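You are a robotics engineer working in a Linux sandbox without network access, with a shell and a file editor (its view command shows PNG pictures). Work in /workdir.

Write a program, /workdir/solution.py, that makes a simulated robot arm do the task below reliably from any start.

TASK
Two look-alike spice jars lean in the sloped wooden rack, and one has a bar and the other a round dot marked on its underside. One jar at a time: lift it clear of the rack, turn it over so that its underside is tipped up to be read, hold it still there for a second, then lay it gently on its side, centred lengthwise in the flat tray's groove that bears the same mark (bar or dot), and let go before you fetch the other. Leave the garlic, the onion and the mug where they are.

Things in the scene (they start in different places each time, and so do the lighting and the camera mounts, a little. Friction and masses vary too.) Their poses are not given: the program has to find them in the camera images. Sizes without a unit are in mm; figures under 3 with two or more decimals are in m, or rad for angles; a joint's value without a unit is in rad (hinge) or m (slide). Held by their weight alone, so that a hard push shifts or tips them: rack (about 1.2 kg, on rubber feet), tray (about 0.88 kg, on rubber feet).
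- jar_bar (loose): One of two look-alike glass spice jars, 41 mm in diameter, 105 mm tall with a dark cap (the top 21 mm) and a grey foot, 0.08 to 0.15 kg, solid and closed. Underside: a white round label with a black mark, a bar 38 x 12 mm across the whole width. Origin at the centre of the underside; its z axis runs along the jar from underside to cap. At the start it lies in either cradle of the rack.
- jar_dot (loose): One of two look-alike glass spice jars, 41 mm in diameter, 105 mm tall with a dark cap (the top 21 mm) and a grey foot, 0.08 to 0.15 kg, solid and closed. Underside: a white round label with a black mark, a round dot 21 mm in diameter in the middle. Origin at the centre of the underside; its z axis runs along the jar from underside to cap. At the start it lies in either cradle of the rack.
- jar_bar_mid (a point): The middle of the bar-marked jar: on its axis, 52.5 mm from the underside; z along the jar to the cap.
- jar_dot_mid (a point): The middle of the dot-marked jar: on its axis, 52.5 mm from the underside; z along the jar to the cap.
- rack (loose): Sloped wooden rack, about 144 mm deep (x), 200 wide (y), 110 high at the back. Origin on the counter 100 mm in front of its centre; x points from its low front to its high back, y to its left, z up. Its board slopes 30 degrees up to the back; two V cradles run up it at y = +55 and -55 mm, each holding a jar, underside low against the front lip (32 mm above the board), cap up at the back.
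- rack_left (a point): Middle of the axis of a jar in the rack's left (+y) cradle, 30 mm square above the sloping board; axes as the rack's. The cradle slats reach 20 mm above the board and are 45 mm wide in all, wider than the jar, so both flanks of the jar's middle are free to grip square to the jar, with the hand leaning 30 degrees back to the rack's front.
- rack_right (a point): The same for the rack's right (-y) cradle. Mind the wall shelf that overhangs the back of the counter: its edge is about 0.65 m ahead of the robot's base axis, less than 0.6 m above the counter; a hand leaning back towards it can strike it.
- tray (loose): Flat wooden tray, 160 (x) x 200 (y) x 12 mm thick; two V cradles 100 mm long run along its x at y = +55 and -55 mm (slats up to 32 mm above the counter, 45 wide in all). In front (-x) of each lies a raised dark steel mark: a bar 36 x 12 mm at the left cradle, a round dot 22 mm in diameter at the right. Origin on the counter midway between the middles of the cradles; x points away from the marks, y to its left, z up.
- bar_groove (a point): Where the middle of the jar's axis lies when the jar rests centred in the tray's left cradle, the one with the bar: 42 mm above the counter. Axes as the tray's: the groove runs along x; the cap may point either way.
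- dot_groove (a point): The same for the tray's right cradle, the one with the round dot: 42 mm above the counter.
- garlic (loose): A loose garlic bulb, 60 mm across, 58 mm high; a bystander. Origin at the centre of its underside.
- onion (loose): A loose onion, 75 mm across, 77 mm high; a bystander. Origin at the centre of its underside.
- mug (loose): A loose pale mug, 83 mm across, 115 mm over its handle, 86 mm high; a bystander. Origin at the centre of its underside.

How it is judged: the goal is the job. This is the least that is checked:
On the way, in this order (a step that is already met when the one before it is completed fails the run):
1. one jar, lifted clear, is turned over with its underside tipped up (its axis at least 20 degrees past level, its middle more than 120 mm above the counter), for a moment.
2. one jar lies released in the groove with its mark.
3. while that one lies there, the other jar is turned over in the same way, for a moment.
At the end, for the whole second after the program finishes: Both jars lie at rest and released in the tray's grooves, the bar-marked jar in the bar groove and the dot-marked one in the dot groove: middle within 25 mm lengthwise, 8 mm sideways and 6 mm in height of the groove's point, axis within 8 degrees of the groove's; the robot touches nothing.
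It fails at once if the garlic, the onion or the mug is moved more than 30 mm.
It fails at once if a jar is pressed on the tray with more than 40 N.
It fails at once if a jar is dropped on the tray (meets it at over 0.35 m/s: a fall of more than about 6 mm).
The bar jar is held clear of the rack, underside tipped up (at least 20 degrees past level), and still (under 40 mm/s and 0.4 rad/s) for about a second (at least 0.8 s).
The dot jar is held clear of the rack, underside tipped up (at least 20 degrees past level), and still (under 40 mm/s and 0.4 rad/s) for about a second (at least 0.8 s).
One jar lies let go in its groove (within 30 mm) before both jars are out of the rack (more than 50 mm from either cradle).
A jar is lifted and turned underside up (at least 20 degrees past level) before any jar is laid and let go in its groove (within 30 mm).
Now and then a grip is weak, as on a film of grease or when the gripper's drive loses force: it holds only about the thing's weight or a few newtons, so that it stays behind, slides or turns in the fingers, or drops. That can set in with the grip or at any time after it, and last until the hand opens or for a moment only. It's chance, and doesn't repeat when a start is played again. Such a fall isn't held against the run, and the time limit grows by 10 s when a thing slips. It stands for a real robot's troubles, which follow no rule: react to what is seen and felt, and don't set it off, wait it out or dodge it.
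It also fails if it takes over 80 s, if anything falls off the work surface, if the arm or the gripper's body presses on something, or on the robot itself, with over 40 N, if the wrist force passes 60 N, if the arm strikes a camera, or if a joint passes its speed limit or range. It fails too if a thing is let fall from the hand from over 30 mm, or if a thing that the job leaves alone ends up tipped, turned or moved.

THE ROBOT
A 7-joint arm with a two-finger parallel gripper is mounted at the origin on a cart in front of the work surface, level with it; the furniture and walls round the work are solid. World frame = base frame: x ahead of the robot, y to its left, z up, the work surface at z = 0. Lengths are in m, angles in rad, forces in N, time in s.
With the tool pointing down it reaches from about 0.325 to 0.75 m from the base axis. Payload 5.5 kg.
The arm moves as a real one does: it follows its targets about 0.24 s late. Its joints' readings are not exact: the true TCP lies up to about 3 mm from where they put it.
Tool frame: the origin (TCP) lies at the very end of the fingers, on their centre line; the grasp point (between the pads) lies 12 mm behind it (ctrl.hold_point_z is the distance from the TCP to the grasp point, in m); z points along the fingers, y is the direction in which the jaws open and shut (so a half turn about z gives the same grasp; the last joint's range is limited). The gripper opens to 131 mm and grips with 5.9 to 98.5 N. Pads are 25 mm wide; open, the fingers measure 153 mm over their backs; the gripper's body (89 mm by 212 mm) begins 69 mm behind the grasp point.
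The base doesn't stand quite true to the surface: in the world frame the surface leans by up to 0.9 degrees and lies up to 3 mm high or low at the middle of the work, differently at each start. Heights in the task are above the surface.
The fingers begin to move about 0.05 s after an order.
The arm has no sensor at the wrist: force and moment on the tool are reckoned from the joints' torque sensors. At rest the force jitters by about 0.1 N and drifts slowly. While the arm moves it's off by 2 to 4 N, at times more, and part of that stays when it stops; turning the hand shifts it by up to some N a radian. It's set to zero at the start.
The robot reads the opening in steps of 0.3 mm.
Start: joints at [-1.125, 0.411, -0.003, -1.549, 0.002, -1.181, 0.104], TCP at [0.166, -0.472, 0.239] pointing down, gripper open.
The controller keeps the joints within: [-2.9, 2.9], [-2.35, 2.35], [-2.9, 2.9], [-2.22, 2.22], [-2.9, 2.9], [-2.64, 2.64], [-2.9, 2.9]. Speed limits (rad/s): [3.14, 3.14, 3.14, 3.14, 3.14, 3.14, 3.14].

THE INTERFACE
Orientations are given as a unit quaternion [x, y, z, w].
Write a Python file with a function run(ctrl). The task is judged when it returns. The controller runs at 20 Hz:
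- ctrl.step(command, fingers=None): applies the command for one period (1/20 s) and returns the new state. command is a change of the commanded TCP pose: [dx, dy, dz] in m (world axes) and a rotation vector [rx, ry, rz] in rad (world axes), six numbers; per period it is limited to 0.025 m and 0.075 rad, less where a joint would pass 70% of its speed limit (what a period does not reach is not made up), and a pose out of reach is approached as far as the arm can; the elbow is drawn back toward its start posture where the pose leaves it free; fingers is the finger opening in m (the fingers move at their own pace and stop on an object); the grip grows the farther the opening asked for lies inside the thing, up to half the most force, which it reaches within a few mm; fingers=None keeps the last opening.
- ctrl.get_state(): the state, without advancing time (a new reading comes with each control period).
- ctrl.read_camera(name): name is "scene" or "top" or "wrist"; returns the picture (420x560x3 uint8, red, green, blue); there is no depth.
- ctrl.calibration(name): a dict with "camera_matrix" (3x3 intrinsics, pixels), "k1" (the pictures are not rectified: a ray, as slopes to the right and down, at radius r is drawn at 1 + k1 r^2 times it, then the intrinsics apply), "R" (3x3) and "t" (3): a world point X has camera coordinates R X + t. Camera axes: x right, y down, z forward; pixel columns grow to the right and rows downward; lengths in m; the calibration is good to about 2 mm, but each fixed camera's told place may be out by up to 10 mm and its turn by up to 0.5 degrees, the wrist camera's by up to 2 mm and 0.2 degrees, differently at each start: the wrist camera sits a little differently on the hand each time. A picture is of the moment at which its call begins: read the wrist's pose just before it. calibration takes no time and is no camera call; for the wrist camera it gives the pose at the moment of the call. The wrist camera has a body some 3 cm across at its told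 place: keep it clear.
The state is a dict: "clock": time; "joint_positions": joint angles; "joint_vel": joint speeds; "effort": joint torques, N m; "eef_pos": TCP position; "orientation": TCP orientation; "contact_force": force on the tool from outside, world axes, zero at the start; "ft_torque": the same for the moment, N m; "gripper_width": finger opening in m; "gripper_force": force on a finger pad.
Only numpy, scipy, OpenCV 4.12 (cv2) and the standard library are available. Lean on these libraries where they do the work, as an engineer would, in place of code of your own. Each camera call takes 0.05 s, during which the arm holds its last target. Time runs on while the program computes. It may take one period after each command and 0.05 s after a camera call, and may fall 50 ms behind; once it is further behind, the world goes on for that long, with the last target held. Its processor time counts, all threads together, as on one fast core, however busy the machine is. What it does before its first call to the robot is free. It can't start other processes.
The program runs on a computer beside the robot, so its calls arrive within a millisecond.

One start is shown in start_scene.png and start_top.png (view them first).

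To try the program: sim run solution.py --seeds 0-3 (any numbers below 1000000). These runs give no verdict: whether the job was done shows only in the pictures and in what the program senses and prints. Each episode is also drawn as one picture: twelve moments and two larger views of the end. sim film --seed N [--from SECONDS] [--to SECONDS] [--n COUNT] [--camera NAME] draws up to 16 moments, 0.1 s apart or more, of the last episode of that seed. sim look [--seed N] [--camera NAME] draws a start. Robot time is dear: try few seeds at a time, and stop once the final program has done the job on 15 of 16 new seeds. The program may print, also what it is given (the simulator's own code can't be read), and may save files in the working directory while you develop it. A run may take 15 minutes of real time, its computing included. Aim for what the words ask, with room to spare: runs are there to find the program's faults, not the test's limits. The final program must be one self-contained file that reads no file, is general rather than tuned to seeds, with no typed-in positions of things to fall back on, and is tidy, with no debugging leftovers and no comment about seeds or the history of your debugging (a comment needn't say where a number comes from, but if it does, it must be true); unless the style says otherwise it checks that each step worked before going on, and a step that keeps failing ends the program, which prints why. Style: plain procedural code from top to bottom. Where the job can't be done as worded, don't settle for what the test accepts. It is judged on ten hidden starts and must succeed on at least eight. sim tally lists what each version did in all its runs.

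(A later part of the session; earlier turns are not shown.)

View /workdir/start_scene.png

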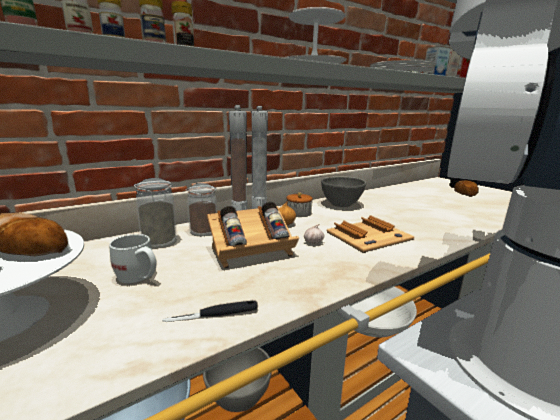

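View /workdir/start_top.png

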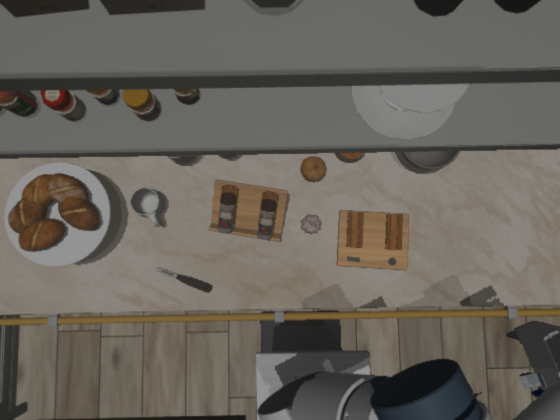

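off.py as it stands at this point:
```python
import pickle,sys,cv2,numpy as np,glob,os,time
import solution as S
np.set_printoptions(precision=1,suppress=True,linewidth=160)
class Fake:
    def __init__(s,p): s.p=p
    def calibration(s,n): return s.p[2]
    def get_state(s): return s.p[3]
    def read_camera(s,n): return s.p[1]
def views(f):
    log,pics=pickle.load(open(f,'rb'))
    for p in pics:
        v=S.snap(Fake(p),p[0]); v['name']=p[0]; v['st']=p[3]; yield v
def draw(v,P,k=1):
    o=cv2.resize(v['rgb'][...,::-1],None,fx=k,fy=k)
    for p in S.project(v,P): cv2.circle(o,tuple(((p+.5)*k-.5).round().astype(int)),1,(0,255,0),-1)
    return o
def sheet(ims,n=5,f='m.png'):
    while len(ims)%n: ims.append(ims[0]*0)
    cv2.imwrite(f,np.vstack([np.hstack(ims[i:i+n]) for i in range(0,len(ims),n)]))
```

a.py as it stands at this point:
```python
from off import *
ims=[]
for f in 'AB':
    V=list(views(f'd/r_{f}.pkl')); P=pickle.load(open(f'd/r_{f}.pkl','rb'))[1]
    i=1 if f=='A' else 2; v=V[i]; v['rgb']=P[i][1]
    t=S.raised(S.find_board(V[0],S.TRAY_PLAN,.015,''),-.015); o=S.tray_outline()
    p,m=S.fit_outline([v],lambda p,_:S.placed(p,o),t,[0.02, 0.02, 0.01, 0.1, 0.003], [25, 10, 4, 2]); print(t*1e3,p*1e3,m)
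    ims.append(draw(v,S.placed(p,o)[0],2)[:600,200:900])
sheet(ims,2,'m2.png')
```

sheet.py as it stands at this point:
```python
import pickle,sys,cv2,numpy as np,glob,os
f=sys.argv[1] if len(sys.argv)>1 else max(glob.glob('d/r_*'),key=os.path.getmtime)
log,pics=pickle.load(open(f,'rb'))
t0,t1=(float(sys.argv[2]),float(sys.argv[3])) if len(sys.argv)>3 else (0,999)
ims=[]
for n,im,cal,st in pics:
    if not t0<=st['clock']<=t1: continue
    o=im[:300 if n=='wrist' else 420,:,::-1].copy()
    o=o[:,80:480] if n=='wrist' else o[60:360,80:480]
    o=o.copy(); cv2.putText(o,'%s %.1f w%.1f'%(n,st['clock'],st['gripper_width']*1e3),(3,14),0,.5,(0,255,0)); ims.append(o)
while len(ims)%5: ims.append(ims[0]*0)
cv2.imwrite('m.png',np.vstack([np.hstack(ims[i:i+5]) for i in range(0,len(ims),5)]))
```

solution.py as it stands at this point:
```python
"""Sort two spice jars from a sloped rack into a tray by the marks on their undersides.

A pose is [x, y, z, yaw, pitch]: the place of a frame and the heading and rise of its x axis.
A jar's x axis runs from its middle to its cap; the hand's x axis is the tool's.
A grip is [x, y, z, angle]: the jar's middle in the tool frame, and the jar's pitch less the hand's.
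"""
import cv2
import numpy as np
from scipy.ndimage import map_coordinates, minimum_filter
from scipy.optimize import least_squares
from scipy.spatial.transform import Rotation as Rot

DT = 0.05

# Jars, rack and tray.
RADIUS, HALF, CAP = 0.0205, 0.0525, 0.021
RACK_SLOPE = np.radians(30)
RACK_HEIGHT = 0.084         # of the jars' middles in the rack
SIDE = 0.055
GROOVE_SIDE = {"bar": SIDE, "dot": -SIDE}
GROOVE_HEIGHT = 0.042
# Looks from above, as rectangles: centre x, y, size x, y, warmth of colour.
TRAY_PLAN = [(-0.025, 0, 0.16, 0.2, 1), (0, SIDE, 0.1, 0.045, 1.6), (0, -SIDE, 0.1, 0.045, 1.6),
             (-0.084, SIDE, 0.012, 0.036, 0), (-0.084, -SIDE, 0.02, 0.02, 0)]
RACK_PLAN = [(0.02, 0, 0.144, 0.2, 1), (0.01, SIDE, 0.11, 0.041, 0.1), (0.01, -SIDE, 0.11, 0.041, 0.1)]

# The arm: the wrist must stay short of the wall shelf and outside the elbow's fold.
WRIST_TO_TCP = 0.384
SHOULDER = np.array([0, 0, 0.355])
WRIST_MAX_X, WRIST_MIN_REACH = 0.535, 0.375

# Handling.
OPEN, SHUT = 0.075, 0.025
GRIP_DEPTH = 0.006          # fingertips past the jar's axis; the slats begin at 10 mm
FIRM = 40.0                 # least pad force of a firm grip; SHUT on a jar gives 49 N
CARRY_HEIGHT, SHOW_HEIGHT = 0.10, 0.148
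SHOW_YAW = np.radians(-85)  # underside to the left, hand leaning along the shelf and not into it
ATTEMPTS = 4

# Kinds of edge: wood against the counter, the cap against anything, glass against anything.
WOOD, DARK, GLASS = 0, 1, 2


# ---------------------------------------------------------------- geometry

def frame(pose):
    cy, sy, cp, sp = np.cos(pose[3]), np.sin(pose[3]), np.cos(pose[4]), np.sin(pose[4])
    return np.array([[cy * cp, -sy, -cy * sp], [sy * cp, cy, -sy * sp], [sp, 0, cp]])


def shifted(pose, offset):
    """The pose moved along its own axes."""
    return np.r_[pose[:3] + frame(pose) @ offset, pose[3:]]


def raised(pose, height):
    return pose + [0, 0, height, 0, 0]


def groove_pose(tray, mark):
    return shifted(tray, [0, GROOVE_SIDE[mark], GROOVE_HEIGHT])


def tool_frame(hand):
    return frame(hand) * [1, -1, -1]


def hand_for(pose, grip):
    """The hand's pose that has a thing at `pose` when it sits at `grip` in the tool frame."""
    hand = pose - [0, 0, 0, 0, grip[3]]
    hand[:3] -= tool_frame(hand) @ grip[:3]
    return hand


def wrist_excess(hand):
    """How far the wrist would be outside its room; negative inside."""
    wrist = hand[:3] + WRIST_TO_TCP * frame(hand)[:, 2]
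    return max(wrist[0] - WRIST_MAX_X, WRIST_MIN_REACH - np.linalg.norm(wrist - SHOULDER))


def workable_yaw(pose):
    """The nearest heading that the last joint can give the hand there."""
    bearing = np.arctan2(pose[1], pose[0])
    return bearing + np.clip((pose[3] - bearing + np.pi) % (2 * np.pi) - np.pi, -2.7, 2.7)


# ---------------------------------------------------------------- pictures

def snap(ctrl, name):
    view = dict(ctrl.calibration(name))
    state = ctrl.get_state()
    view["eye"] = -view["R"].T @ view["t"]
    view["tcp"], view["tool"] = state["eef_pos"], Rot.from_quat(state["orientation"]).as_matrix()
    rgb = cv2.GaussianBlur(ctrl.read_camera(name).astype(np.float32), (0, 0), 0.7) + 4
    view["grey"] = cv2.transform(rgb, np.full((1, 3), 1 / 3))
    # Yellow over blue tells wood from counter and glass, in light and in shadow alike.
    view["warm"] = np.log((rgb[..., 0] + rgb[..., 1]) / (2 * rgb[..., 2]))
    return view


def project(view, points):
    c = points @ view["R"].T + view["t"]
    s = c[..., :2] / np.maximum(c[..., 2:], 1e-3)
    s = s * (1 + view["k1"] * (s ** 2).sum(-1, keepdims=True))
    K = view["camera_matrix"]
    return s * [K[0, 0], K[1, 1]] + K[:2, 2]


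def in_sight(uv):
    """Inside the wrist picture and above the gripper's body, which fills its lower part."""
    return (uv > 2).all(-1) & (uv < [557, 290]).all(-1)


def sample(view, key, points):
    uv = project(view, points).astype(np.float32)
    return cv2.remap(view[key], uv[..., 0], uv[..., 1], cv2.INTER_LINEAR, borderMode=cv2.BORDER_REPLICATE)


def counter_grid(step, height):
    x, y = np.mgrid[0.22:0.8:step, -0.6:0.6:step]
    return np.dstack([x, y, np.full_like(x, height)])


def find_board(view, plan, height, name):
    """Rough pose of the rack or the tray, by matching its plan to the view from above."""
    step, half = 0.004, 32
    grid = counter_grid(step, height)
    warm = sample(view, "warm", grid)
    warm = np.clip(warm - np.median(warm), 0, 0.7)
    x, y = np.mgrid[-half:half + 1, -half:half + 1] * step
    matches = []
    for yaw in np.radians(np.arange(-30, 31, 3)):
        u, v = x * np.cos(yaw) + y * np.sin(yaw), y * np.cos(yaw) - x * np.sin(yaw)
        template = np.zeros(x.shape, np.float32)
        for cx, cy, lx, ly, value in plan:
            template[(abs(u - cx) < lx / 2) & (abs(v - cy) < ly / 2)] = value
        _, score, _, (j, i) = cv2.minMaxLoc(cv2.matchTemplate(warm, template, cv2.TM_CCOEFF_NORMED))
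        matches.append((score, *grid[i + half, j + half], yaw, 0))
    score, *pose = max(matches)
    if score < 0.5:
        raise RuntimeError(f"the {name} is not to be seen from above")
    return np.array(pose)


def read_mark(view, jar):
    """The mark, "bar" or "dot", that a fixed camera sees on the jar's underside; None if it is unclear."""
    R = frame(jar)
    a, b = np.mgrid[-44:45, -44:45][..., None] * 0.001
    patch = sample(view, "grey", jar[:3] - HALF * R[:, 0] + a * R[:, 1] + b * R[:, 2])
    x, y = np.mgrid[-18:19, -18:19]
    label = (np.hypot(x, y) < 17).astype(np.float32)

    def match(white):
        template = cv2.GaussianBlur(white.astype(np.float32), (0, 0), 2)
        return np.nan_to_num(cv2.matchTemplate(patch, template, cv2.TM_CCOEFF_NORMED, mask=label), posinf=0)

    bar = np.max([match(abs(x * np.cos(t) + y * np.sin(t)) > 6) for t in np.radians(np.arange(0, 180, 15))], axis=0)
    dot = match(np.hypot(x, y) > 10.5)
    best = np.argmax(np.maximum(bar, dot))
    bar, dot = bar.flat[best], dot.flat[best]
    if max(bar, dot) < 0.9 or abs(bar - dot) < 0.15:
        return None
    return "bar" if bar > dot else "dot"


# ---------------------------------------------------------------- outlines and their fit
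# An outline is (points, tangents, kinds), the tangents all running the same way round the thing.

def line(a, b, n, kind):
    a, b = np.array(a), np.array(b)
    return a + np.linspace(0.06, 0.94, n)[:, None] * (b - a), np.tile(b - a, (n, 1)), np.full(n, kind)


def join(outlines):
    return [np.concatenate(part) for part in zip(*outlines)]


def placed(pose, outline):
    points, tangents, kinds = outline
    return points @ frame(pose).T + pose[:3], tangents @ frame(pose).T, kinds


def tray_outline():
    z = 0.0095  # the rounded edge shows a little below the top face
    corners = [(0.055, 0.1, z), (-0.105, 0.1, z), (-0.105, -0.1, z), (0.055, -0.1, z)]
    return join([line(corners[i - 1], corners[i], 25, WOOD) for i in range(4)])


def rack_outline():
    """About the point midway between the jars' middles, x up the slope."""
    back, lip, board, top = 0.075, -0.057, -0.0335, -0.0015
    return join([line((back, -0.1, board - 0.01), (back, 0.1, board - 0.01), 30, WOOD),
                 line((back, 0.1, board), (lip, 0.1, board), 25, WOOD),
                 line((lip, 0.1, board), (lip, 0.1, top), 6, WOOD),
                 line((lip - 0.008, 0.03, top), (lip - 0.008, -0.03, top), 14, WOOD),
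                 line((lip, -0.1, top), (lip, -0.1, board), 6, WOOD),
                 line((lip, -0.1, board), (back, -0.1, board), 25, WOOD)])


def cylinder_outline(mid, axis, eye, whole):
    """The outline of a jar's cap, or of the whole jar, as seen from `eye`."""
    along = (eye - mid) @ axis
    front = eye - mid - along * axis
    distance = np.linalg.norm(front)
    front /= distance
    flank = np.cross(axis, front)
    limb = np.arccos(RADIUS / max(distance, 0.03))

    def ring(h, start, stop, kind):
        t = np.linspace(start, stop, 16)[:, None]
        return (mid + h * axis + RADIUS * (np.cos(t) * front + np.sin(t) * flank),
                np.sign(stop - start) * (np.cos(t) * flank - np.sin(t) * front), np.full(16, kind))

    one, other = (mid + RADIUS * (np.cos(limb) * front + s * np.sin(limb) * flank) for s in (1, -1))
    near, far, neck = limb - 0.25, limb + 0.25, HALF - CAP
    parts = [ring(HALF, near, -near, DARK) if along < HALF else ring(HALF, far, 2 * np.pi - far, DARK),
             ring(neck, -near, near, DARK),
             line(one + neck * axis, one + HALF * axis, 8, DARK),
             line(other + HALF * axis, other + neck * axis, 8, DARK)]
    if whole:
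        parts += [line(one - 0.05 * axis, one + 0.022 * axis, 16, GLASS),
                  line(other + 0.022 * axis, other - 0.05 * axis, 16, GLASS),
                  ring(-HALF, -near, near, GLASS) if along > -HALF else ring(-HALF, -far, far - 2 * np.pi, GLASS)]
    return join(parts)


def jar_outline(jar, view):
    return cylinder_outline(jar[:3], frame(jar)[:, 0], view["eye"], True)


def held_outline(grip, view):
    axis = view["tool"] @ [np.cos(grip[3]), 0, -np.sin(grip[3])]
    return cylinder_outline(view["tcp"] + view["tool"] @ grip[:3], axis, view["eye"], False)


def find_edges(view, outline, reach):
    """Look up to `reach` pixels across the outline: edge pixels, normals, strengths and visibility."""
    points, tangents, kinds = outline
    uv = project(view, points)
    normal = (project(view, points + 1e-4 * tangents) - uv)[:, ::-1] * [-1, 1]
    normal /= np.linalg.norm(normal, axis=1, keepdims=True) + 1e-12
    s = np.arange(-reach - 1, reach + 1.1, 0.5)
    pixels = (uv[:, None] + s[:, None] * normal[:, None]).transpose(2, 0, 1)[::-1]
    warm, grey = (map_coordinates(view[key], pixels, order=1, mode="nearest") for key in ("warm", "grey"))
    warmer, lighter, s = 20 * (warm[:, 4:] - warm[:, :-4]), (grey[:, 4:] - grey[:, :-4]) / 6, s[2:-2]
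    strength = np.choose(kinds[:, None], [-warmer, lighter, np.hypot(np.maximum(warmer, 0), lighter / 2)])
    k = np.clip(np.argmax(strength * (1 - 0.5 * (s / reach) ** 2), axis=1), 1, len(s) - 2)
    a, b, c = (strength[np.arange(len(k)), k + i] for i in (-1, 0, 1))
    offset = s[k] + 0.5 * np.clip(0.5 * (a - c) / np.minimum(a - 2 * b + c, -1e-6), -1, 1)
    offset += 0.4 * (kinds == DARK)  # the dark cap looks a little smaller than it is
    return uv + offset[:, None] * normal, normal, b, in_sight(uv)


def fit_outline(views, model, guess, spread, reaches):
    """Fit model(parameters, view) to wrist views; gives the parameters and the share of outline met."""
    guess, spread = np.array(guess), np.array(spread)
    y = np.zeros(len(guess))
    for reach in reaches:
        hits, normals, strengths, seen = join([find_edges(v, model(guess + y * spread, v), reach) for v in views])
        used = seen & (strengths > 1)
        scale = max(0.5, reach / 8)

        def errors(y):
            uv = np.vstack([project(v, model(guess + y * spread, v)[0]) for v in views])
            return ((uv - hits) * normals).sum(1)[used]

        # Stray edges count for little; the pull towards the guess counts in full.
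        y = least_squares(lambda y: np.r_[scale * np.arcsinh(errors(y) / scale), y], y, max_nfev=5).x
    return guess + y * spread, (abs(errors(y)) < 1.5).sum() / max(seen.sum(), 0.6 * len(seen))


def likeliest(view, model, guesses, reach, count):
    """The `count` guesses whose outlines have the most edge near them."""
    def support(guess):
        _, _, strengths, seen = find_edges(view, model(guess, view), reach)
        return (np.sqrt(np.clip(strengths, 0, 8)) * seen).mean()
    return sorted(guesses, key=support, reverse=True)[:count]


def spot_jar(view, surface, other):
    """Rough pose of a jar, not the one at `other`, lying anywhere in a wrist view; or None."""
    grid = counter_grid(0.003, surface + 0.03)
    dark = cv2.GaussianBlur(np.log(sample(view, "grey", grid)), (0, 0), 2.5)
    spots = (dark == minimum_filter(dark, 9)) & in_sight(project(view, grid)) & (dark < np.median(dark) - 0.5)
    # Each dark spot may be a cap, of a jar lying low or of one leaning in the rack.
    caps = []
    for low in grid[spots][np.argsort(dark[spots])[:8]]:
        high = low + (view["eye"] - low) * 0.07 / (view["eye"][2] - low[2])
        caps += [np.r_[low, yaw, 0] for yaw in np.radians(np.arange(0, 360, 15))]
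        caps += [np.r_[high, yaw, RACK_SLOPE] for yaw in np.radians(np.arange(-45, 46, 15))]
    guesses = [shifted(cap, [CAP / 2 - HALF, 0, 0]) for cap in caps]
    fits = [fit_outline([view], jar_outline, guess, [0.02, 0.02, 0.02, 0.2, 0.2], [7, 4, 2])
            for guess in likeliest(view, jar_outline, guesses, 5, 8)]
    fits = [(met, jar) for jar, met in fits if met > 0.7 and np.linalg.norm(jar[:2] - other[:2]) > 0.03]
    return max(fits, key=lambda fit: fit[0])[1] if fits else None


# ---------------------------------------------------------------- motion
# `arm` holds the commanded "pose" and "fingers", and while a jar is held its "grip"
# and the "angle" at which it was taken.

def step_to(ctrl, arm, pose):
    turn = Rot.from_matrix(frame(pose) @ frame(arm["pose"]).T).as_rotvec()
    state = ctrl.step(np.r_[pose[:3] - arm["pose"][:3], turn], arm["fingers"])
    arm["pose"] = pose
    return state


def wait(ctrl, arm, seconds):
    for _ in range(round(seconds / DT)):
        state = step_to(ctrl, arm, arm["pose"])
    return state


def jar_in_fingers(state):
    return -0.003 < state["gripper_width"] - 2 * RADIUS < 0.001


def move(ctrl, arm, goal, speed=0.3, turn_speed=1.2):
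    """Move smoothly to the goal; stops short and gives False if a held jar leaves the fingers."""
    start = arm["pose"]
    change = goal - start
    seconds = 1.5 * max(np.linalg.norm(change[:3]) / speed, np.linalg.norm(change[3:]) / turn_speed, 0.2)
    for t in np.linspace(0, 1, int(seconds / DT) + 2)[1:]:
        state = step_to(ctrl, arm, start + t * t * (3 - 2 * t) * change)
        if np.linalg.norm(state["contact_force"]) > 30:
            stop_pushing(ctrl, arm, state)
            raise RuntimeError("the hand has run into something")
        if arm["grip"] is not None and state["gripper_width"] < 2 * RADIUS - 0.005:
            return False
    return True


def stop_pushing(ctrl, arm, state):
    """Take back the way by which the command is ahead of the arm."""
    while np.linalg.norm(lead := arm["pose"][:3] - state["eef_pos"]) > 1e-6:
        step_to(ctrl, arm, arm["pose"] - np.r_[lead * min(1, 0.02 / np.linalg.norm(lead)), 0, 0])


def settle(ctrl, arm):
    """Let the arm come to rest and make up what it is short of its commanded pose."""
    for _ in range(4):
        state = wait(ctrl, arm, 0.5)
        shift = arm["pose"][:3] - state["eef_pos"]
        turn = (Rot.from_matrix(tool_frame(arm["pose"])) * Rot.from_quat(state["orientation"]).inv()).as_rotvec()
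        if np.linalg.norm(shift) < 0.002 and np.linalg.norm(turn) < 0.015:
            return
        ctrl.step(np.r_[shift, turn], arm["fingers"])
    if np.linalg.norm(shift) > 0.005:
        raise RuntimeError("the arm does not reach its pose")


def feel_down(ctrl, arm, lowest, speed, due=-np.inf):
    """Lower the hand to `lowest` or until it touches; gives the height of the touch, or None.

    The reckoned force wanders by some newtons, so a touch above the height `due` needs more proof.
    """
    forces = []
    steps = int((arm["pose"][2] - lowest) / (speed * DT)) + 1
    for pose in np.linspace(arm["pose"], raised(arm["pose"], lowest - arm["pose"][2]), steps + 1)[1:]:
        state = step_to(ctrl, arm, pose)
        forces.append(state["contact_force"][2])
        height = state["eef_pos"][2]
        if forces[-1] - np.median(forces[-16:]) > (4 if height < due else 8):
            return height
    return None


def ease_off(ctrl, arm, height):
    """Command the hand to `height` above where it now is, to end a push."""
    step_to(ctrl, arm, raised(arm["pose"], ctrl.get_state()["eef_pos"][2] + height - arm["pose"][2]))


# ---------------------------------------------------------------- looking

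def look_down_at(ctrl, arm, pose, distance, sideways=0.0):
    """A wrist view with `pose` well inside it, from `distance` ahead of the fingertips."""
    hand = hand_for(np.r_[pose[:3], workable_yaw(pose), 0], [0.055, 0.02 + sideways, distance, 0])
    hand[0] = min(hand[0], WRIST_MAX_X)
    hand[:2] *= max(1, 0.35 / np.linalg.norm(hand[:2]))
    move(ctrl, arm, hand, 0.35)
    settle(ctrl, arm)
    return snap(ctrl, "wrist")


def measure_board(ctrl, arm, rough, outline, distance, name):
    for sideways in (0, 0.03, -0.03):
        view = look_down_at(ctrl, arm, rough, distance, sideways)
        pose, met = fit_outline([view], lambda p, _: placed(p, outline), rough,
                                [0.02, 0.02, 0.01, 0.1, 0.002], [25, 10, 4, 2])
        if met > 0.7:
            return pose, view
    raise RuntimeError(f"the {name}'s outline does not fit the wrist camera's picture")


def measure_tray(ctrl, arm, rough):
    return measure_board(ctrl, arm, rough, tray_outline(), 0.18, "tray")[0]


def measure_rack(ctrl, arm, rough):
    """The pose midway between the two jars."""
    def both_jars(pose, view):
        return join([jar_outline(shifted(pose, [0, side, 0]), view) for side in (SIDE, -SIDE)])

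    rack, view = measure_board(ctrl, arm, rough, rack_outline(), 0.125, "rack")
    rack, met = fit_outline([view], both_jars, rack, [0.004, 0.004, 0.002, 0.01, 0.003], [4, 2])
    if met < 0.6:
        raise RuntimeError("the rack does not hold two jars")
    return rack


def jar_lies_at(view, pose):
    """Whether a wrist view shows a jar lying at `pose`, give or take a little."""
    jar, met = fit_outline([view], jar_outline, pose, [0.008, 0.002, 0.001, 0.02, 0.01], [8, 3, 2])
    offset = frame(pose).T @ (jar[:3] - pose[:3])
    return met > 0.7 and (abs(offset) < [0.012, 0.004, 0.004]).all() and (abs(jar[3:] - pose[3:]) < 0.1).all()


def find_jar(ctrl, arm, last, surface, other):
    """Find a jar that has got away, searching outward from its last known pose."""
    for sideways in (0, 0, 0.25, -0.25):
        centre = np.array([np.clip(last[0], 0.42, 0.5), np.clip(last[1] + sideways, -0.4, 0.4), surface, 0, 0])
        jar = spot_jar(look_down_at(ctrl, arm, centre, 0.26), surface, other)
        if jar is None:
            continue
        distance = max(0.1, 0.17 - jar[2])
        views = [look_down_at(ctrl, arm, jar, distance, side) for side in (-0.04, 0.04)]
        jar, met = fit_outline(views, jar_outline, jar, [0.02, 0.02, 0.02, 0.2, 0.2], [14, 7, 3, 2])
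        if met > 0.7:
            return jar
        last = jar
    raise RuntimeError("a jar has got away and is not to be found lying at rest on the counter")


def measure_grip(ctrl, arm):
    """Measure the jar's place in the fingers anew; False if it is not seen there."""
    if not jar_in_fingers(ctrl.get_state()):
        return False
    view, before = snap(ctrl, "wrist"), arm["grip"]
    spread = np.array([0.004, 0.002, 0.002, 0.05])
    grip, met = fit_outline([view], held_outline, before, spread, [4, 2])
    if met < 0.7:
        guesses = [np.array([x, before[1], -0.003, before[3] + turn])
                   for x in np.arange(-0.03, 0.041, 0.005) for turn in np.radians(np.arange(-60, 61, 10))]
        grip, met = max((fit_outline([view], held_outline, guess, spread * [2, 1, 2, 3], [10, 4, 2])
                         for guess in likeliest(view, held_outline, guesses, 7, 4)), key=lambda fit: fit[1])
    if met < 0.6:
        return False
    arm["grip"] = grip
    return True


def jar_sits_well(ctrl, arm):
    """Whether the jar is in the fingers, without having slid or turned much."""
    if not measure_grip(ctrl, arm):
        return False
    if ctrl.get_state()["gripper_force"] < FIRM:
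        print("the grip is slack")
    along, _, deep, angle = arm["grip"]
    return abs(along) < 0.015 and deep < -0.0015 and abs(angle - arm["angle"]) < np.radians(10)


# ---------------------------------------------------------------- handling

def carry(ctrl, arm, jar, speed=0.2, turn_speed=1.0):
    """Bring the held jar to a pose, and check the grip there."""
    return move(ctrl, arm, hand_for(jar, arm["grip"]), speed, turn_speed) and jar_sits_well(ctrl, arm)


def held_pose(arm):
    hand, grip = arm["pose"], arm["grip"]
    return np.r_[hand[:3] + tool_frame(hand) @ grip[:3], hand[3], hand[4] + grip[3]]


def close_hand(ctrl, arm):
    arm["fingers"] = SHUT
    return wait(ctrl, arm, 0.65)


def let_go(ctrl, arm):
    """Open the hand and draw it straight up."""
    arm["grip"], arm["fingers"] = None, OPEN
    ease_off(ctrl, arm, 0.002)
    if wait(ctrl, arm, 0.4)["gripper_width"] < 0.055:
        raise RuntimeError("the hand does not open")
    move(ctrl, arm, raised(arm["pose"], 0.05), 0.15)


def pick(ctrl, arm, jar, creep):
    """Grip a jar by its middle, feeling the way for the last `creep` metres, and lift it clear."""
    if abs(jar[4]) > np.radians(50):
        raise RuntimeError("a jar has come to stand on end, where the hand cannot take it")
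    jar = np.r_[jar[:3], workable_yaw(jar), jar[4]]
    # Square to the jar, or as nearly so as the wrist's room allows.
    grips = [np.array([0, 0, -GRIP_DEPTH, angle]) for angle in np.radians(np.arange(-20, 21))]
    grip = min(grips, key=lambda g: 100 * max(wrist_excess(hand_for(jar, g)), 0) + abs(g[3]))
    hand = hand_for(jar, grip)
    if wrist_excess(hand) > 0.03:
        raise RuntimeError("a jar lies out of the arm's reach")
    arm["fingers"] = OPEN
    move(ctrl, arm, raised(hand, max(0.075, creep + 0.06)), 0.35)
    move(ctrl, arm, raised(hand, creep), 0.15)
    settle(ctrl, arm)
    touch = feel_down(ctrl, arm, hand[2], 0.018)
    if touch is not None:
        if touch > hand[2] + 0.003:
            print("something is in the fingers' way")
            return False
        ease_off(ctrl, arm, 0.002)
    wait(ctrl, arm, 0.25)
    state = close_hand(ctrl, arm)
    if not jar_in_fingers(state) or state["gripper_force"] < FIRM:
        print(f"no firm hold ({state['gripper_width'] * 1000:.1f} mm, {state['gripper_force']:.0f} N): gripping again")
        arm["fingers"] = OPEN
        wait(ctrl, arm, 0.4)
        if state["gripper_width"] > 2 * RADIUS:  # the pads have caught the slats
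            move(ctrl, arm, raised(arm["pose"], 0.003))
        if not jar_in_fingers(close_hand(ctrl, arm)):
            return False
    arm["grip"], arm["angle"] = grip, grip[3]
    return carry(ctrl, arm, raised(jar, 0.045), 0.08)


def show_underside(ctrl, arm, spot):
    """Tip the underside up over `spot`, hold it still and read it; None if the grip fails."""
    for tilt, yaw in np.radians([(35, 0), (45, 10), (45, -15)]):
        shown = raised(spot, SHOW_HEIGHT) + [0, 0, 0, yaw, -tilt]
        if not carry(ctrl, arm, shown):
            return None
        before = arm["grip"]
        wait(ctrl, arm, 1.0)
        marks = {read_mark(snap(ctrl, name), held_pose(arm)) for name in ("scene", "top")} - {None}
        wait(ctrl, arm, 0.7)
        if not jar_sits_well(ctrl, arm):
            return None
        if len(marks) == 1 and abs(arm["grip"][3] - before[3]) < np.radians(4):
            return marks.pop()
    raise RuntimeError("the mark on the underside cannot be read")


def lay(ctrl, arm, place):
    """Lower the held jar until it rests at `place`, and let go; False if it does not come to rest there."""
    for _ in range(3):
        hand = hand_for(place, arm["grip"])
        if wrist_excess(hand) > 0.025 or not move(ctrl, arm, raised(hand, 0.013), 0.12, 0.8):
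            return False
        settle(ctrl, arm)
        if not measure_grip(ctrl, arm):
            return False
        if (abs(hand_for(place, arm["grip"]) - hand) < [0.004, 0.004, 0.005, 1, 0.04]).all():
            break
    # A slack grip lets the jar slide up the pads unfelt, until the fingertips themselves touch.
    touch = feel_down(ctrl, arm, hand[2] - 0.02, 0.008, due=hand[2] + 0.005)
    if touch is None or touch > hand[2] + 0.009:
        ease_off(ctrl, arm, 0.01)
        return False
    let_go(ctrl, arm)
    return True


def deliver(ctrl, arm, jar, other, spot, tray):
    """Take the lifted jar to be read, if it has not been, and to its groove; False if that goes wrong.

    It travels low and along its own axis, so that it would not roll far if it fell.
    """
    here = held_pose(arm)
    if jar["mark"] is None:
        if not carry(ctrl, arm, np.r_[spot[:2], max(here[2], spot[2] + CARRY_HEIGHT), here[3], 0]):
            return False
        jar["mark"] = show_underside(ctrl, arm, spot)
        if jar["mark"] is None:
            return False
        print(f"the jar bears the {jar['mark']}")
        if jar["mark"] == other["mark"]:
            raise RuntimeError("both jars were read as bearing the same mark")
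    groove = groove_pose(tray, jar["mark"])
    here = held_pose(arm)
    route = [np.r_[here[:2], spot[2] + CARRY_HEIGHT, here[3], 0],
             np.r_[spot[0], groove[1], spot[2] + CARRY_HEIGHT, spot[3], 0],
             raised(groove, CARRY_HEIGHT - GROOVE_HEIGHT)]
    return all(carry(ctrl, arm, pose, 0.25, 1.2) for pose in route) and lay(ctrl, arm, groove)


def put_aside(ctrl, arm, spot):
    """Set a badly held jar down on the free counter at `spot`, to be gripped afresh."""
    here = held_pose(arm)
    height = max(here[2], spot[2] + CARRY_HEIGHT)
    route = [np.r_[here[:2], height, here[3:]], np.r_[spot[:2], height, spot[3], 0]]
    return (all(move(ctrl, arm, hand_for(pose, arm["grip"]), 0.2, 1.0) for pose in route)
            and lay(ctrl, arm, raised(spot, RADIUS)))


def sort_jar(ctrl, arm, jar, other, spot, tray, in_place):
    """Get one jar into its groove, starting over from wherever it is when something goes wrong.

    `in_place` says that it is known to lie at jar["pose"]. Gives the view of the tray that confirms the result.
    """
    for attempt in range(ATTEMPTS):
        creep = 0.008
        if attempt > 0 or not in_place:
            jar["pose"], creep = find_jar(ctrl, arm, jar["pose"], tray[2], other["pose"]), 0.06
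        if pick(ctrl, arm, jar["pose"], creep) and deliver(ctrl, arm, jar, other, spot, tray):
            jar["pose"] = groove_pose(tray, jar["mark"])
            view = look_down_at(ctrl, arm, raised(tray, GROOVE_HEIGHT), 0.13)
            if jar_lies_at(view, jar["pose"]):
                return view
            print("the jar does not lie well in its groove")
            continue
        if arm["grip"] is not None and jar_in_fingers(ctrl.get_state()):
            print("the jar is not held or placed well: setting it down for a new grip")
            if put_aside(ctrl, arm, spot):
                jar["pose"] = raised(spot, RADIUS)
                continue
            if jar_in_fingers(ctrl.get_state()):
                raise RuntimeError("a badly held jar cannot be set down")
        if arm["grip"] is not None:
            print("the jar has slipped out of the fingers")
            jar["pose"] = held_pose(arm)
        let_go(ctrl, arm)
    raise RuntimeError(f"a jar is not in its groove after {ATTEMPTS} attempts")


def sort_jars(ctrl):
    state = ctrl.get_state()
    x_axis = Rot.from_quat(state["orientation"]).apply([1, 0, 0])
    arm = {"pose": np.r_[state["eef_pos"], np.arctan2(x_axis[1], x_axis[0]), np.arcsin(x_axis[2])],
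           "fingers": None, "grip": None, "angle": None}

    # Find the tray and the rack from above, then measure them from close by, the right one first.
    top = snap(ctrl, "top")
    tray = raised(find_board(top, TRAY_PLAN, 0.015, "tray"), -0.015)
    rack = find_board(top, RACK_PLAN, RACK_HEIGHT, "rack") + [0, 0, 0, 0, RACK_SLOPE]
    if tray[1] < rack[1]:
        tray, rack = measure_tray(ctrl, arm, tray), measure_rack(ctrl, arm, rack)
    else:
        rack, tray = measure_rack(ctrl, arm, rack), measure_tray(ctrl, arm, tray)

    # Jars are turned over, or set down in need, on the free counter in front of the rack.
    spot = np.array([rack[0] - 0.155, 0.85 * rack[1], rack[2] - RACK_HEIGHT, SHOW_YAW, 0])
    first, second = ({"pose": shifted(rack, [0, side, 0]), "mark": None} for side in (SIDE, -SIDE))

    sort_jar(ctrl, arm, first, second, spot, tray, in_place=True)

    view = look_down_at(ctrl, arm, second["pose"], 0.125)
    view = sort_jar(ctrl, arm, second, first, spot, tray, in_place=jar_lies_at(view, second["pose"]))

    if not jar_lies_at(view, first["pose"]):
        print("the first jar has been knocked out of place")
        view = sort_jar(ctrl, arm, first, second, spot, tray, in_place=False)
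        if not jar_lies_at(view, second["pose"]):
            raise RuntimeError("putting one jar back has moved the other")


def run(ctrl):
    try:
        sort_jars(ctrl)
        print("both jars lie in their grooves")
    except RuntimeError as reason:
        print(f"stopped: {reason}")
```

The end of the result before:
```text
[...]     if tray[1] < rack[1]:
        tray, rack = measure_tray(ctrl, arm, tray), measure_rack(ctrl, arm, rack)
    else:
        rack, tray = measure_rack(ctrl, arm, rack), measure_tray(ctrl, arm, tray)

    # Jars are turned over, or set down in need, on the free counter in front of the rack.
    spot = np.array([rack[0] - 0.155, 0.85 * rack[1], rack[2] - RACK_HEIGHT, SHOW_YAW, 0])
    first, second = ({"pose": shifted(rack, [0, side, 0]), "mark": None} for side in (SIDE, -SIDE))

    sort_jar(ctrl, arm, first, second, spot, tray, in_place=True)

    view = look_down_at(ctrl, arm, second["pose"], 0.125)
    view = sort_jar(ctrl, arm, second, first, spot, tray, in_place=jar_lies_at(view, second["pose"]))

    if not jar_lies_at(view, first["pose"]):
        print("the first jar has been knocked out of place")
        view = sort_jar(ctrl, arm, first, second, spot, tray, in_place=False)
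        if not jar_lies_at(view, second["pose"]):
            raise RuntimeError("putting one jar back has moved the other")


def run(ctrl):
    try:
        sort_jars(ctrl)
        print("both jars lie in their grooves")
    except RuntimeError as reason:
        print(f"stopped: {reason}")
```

```bash
cd /workdir; cat > a.py <<'E'
from off import *
from scipy.spatial.transform import Rotation as Rot
log,p=pickle.load(open('d/r_J.pkl','rb'))
for c,g,s in log:
    if 7.4<s['clock']<10.4: print(round(s['clock'],2),g,s['contact_force'].round(1),round(s['gripper_width']*1e3,1),round(s['gripper_force'],1),s['eef_pos']*1e3,np.degrees(np.arcsin(Rot.from_quat(s['orientation']).apply([1,0,0])[2])).round(1),s['joint_positions'][3].round(2))
E
python3 a.py; python3 sheet.py d/r_J.pkl 0 40
```

View /workdir/m.png

```text
7.45 0.075 [ 2.6 -3.5 -0.7] 75.0 0.0 [ 528.9 -129.6  124.4] 29.1 -2.13
7.5 0.075 [ 2.1 -2.8 -1.3] 75.0 0.0 [ 528.9 -129.6  117.8] 29.1 -2.13
7.55 0.075 [ 2.2 -4.1 -1.6] 75.0 0.0 [ 528.8 -129.6  111.3] 29.1 -2.14
7.6 0.075 [ 0.2 -3.4 -1.8] 75.0 0.0 [ 528.7 -129.6  105.2] 29.0 -2.14
7.65 0.075 [ 2.1 -3.  -1.4] 75.0 0.0 [ 528.7 -129.4   99.7] 29.0 -2.15
7.7 0.075 [ 1.1 -3.4 -2.2] 75.0 0.0 [ 528.4 -128.7   94.9] 28.9 -2.15
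7.75 0.075 [ 0.9 -3.  -1.6] 75.0 0.0 [ 528.2 -128.    91.2] 28.9 -2.15
7.8 0.075 [ 1.3 -2.9 -1.9] 75.0 0.0 [ 528.1 -127.6   88.8] 28.9 -2.15
7.85 0.075 [ 1.8 -3.8 -1.3] 75.0 0.0 [ 528.2 -127.5   87.4] 28.9 -2.15
7.9 0.075 [ 1.5 -3.5 -1.2] 75.0 0.0 [ 528.3 -127.5   86.6] 28.9 -2.15
7.95 0.075 [ 1.8 -3.3 -1.2] 75.0 0.0 [ 528.4 -127.4   86.1] 28.9 -2.15
8.0 0.075 [ 1.8 -2.6 -0.9] 75.0 0.0 [ 528.3 -127.2   85.6] 28.9 -2.15
8.05 0.075 [ 2.2 -2.3 -1. ] 75.0 0.0 [ 528.1 -127.    85.2] 28.9 -2.15
8.1 0.075 [ 2.  -2.6 -1.4] 75.0 0.0 [ 527.9 -126.7   84.9] 28.9 -2.15
8.15 0.075 [ 1.8 -2.6 -1.7] 75.0 0.0 [ 527.7 -126.5   84.5] 28.9 -2.15
8.2 0.075 [ 2.1 -2.6 -1.6] 75.0 0.0 [ 527.6 -126.3   84.2] 28.8 -2.15
8.25 0.075 [ 2.3 -2.6 -1.5] 75.0 0.0 [ 527.4 -126.    83.9] 28.8 -2.15
8.3 0.075 [ 2.4 -3.3 -1. ] 75.0 0.0 [ 527.1 -125.7   83.3] 28.8 -2.15
8.35 0.075 [ 1.3 -2.6 -1.5] 75.0 0.0 [ 526.9 -125.5   82.6] 28.8 -2.15
8.4 0.075 [ 1.1 -2.7 -1.4] 75.0 0.0 [ 526.9 -125.5   81.9] 28.8 -2.15
8.45 0.075 [ 1.1 -3.2 -0.6] 75.0 0.0 [ 526.8 -125.8   81.1] 28.8 -2.15
8.5 0.075 [ 0.8 -2.9 -1.2] 75.0 0.0 [ 526.5 -126.4   80.3] 28.7 -2.15
8.55 0.075 [ 1.2 -4.1 -1.7] 75.0 0.0 [ 526.4 -127.    79.5] 28.7 -2.15
8.6 0.075 [ 1.4 -3.7 -1.6] 75.0 0.0 [ 526.5 -127.2   78.7] 28.7 -2.15
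8.65 0.075 [ 1.6 -3.3 -1.8] 75.0 0.0 [ 526.8 -126.9   77.9] 28.8 -2.15
8.7 0.075 [ 1.9 -3.  -2.1] 75.0 0.0 [ 527.  -126.7   77.2] 28.8 -2.15
8.75 0.075 [ 2.  -3.1 -1.3] 75.0 0.0 [ 527.1 -126.6   76.6] 28.8 -2.15
8.8 0.075 [ 2.5 -2.8 -2. ] 75.0 0.0 [ 527.2 -126.6   76.3] 28.8 -2.15
8.85 0.025 [ 1.9 -3.  -2.1] 75.0 0.0 [ 527.6 -126.7   76.3] 28.8 -2.15
8.9 0.025 [ 1.8 -3.1 -2.4] 69.8 0.0 [ 527.8 -126.7   76.3] 28.8 -2.15
8.95 0.025 [ 1.6 -3.  -2.1] 60.4 0.0 [ 528.  -126.6   76.3] 28.9 -2.15
9.0 0.025 [ 2.  -3.1 -2.4] 49.4 0.0 [ 528.1 -126.6   76.3] 28.9 -2.15
9.05 0.025 [ 1.4 -4.7 -3. ] 40.3 49.4 [ 528.4 -127.    76.4] 28.9 -2.15
9.1 0.025 [-1.2 -5.6  0.2] 40.3 49.2 [ 528.4 -126.9   76.4] 28.9 -2.15
9.15 0.025 [-1.7 -5.2  0.3] 40.3 49.2 [ 528.4 -127.    76.4] 28.9 -2.15
9.2 0.025 [-1.7 -5.7 -0.5] 40.3 49.2 [ 528.5 -127.    76.4] 28.9 -2.15
9.25 0.025 [-2.2 -6.6  0.2] 40.3 49.2 [ 528.7 -127.    76.4] 29.0 -2.15
9.3 0.025 [-2.2 -6.7 -0.1] 40.3 49.2 [ 528.9 -127.1   76.5] 29.0 -2.15
9.35 0.025 [-2.7 -6.9  0.1] 40.3 49.2 [ 529.1 -127.1   76.5] 29.0 -2.15
9.4 0.025 [-3.2 -7.3  0.6] 40.3 49.2 [ 529.2 -127.1   76.6] 29.0 -2.15
9.45 0.025 [-3.  -6.7  0.1] 40.3 49.2 [ 529.3 -127.2   76.6] 29.0 -2.15
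9.5 0.025 [-2.2 -5.7 -0.6] 40.3 49.2 [ 529.4 -127.2   76.6] 29.1 -2.15
9.55 0.025 [-1.  -5.4 -0.8] 40.3 49.2 [ 529.5 -127.3   76.6] 29.1 -2.15
9.6 0.025 [ 1.  -4.6 -2.4] 40.3 49.2 [ 529.4 -127.3   76.7] 29.0 -2.15
9.65 0.025 [ 1.5 -4.2 -2.3] 40.3 49.2 [ 529.2 -127.1   76.7] 29.0 -2.15
9.7 0.025 [ 1.4 -4.5 -1.9] 40.3 49.2 [ 528.7 -126.8   76.7] 28.9 -2.14
9.75 0.025 [ 3.  -3.  -2.1] 40.3 49.2 [ 527.9 -126.5   76.7] 28.8 -2.14
9.8 0.025 [ 4.6 -2.2 -2. ] 40.3 49.2 [ 527.6 -125.9   77.2] 28.7 -2.14
9.85 0.025 [ 1.9 -2.8 -2.4] 40.3 49.2 [ 526.7 -125.1   78.8] 28.6 -2.14
9.9 0.025 [ 0.1 -3.5 -3.5] 40.6 12.1 [ 526.2 -124.8   81.5] 28.5 -2.14
9.95 0.025 [ 2.9 -3.6 -3.1] 40.6 7.2 [ 526.5 -125.    85.3] 28.6 -2.13
10.0 0.025 [ 2.6 -3.2 -2.6] 40.3 49.3 [ 527.1 -125.4   89.5] 28.7 -2.13
10.05 0.025 [ 2.  -2.3 -2.6] 40.3 49.3 [ 527.6 -125.7   93.8] 28.8 -2.12
10.1 0.025 [ 1.6 -2.6 -1.6] 40.3 49.2 [ 527.9 -125.9   98. ] 28.8 -2.12
10.15 0.025 [ 1.8 -4.1 -2.8] 40.3 49.3 [ 528. -126.  102.] 28.8 -2.11
10.2 0.025 [ 2.3 -3.8 -2.4] 40.3 49.2 [ 528.1 -126.1  105.8] 28.9 -2.11
10.25 0.025 [ 3.2 -2.9 -1.6] 40.3 49.2 [ 528.2 -126.2  109.2] 28.9 -2.1
10.3 0.025 [ 2.5 -2.5 -3.1] 40.3 49.3 [ 528.3 -126.3  112.4] 28.9 -2.1
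```

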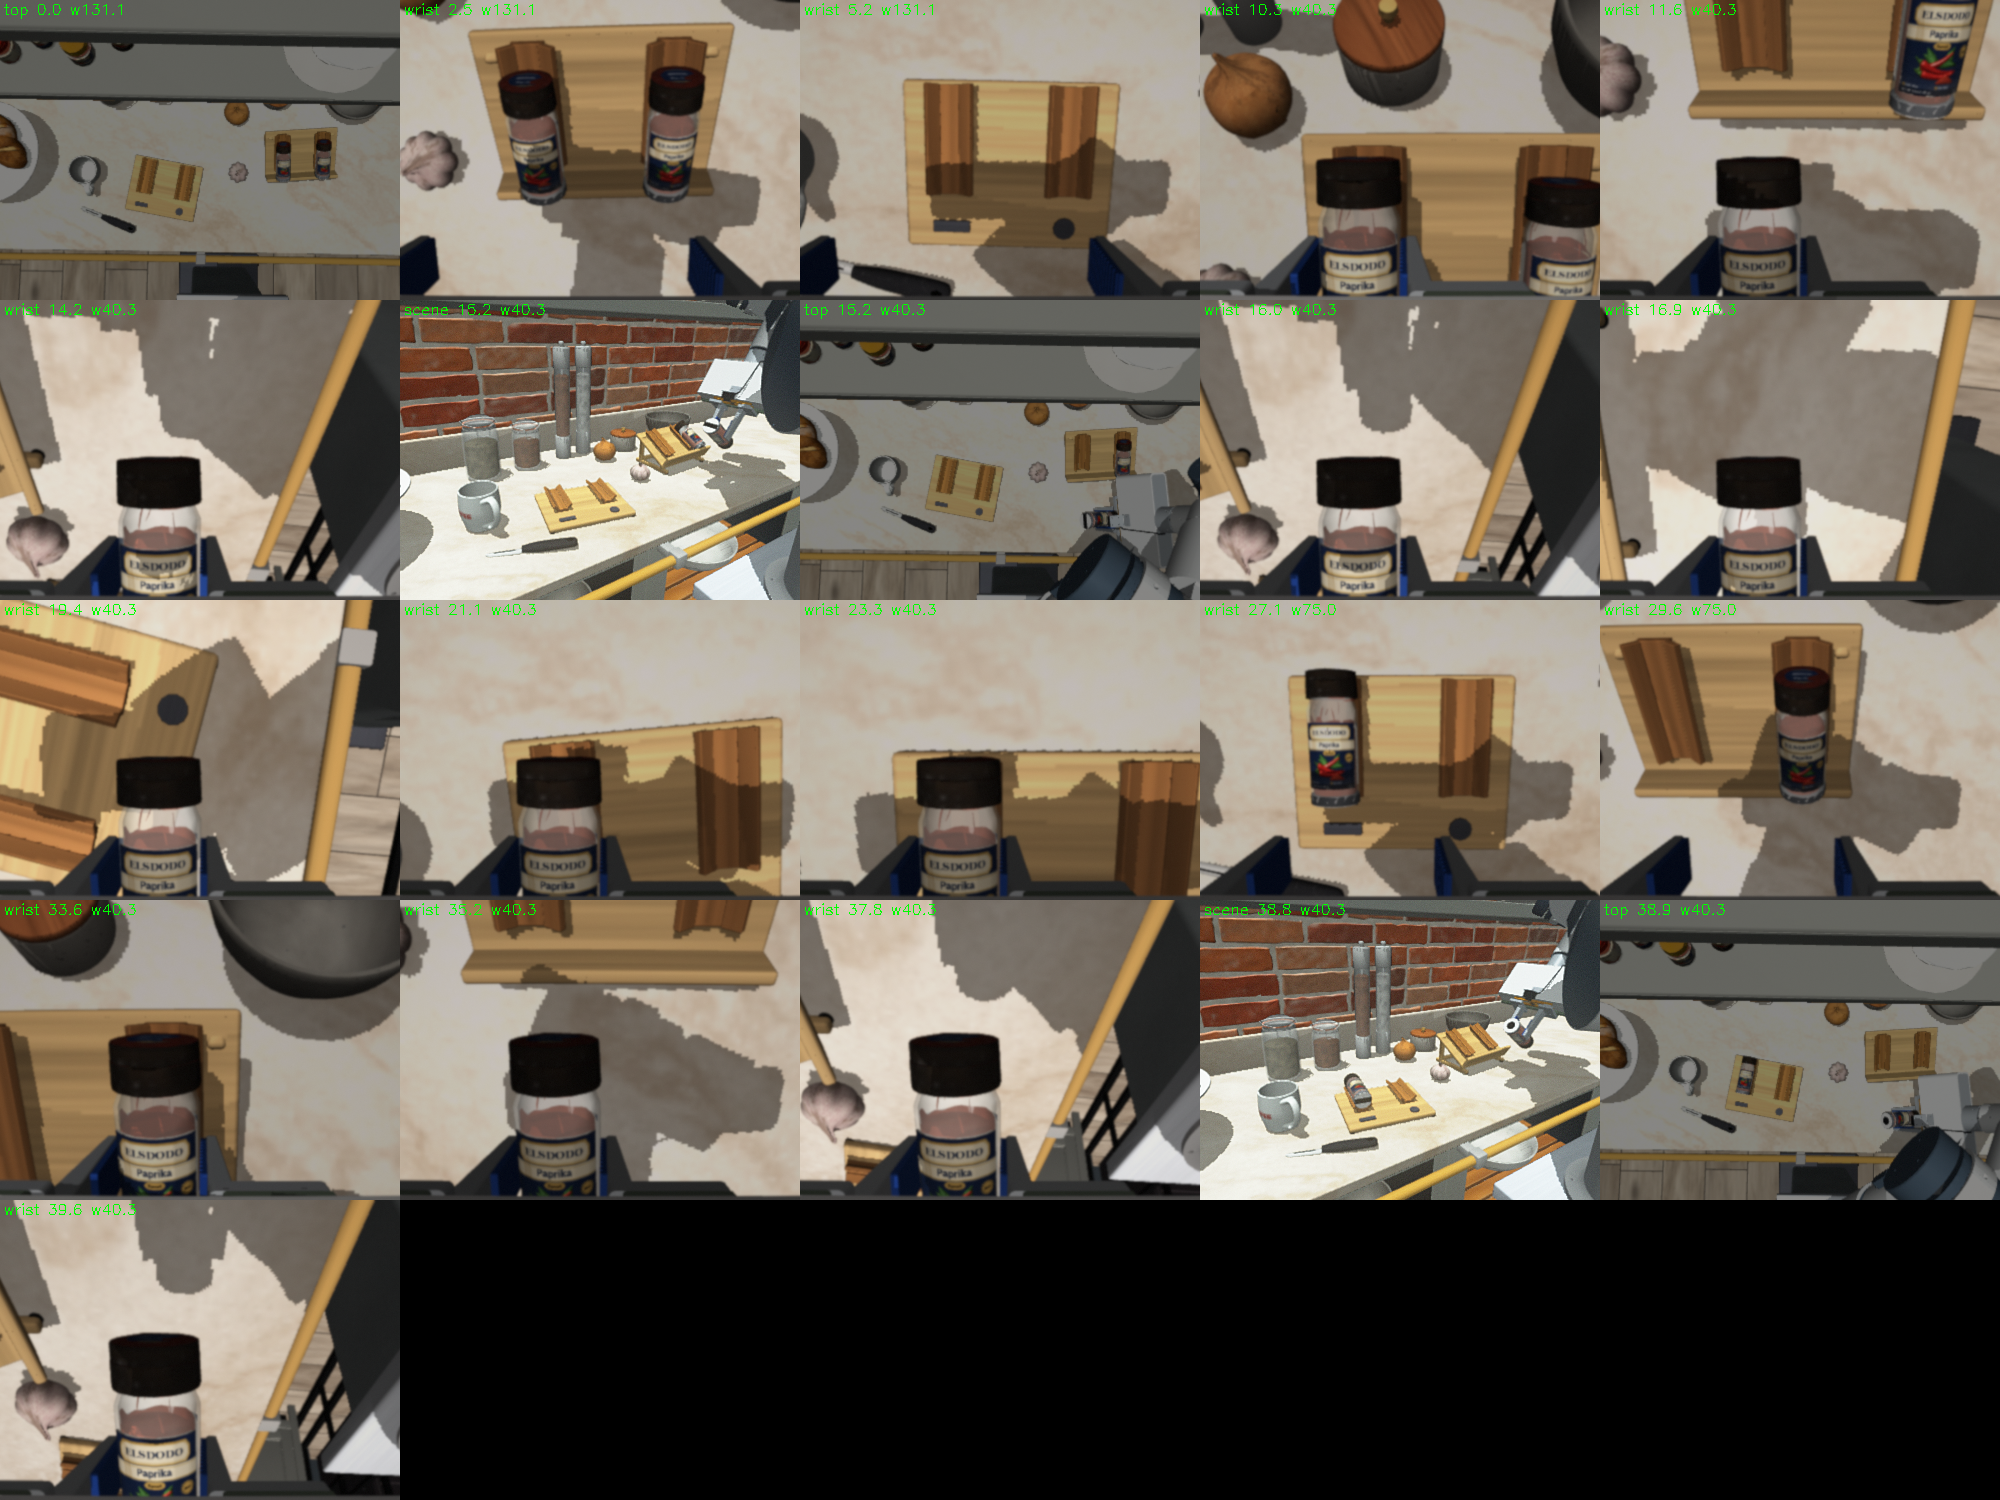

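```bash
cd /workdir; python3 - <<'E'
s=open('solution.py').read()
a='''    for tilt, yaw in np.radians([(35, 0), (45, 10), (45, -15)]):
        shown = raised(spot, SHOW_HEIGHT) + [0, 0, 0, yaw, -tilt]
'''
assert a in s
s=s.replace(a,'''    # Further tries tip it more and bring it towards the middle, in case the arm hides it.
    for tilt, inward in ((35, 0), (45, 0.3), (40, 0.6)):
        shown = raised(spot, SHOW_HEIGHT) - [0, inward * spot[1], 0, 0, np.radians(tilt)]
''')
open('solution.py','w').write(s)
E
cat > a.py <<'E'
import pickle,numpy as np,glob
from scipy.spatial.transform import Rotation as Rot
for f in ['d/r_J.pkl','d/r_I.pkl','d/r_G.pkl']:
    log,p=pickle.load(open(f,'rb')); S=[s for c,g,s in log]
    t=np.array([s['clock'] for s in S]);P=np.array([s['eef_pos'] for s in S]);R=Rot.from_quat([s['orientation'] for s in S])
    v=np.linalg.norm(np.diff(P,axis=0),axis=1)/np.diff(t); w=(R[1:]*R[:-1].inv()).magnitude()/np.diff(t); tilt=-np.degrees(np.arcsin(R.apply([1,0,0])[1:,2]))
    ok=(v<.02)&(w<.2)&(tilt>28); e=np.flatnonzero(np.diff(ok.astype(int)))
    print(f,[(round(t[b]-t[a],2),tilt[(a+b)//2].round(1),P[(a+b)//2,2].round(3)) for a,b in zip(e[::2],e[1::2])])
E
python3 a.py; python3 -m pyflakes solution.py 2>&1 | head; sim run solution.py --seeds 100-107
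```

```text
d/r_J.pkl [(np.float64(2.05), np.float64(32.9), np.float64(0.142)), (np.float64(2.05), np.float64(41.4), np.float64(0.147))]
d/r_I.pkl [(np.float64(2.0), np.float64(34.8), np.float64(0.142)), (np.float64(1.7), np.float64(34.3), np.float64(0.139))]
d/r_G.pkl [(np.float64(2.0), np.float64(34.3), np.float64(0.142)), (np.float64(2.0), np.float64(36.5), np.float64(0.141))]
seed 100: ran (49.7 s)
  peaks (forces smoothed over 0.04 s; joint_speed as a share of its limit): {'wrist_N': 10.21, 'joint_speed': 0.57}
  printed:
    the jar bears the bar
    the jar bears the dot
    both jars lie in their grooves
seed 101: ran (50.2 s)
  peaks (forces smoothed over 0.04 s; joint_speed as a share of its limit): {'wrist_N': 13.56, 'joint_speed': 0.44}
  printed:
    the jar bears the dot
    the jar bears the bar
    both jars lie in their grooves
seed 102: ran (51.7 s)
  peaks (forces smoothed over 0.04 s; joint_speed as a share of its limit): {'wrist_N': 10.08, 'joint_speed': 0.59}
  printed:
    no firm hold (40.6 mm, 7 N): gripping again
    the jar bears the dot
    the jar bears the bar
    both jars lie in their grooves
seed 103: ran (70.48 s, 0.42 s of it while the program computed)
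  peaks (forces smoothed over 0.04 s; joint_speed as a share of its limit): {'wrist_N': 11.27, 'joint_speed': 0.47}
  printed:
    the jar bears the bar
    no firm hold (40.6 mm, 19 N): gripping again
    the jar has slipped out of the fingers
    no firm hold (40.6 mm, 9 N): gripping again
    the jar bears the dot
    both jars lie in their grooves
seed 104: ran (49.05 s)
  peaks (forces smoothed over 0.04 s; joint_speed as a share of its limit): {'wrist_N': 11.32, 'joint_speed': 0.58}
  printed:
    the jar bears the bar
    the jar bears the dot
    both jars lie in their grooves
seed 105: ran (51.35 s)
  peaks (forces smoothed over 0.04 s; joint_speed as a share of its limit): {'wrist_N': 7.84, 'joint_speed': 0.6}
  printed:
    the jar bears the dot
    the jar bears the bar
    both jars lie in their grooves
seed 106: ran (52.0 s)
  peaks (forces smoothed over 0.04 s; joint_speed as a share of its limit): {'wrist_N': 10.28, 'joint_speed': 0.46}
  printed:
    the jar bears the dot
    the jar bears the bar
    both jars lie in their grooves
seed 107: ran (50.1 s)
  peaks (forces smoothed over 0.04 s; joint_speed as a share of its limit): {'wrist_N': 9.43, 'joint_speed': 0.61}
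  printed:
    the jar bears the bar
    the jar bears the dot
    both jars lie in their grooves
seed 100 drawn, picture: /workdir/pics/film_28_100.png
seed 101 drawn, picture: /workdir/pics/film_28_101.png
seed 102 drawn, picture: /workdir/pics/film_28_102.png
seed 103 drawn, picture: /workdir/pics/film_28_103.png
seed 104 drawn, picture: /workdir/pics/film_28_104.png
seed 105 drawn, picture: /workdir/pics/film_28_105.png
seed 106 drawn, picture: /workdir/pics/film_28_106.png
seed 107 drawn, picture: /workdir/pics/film_28_107.png
8 run
```

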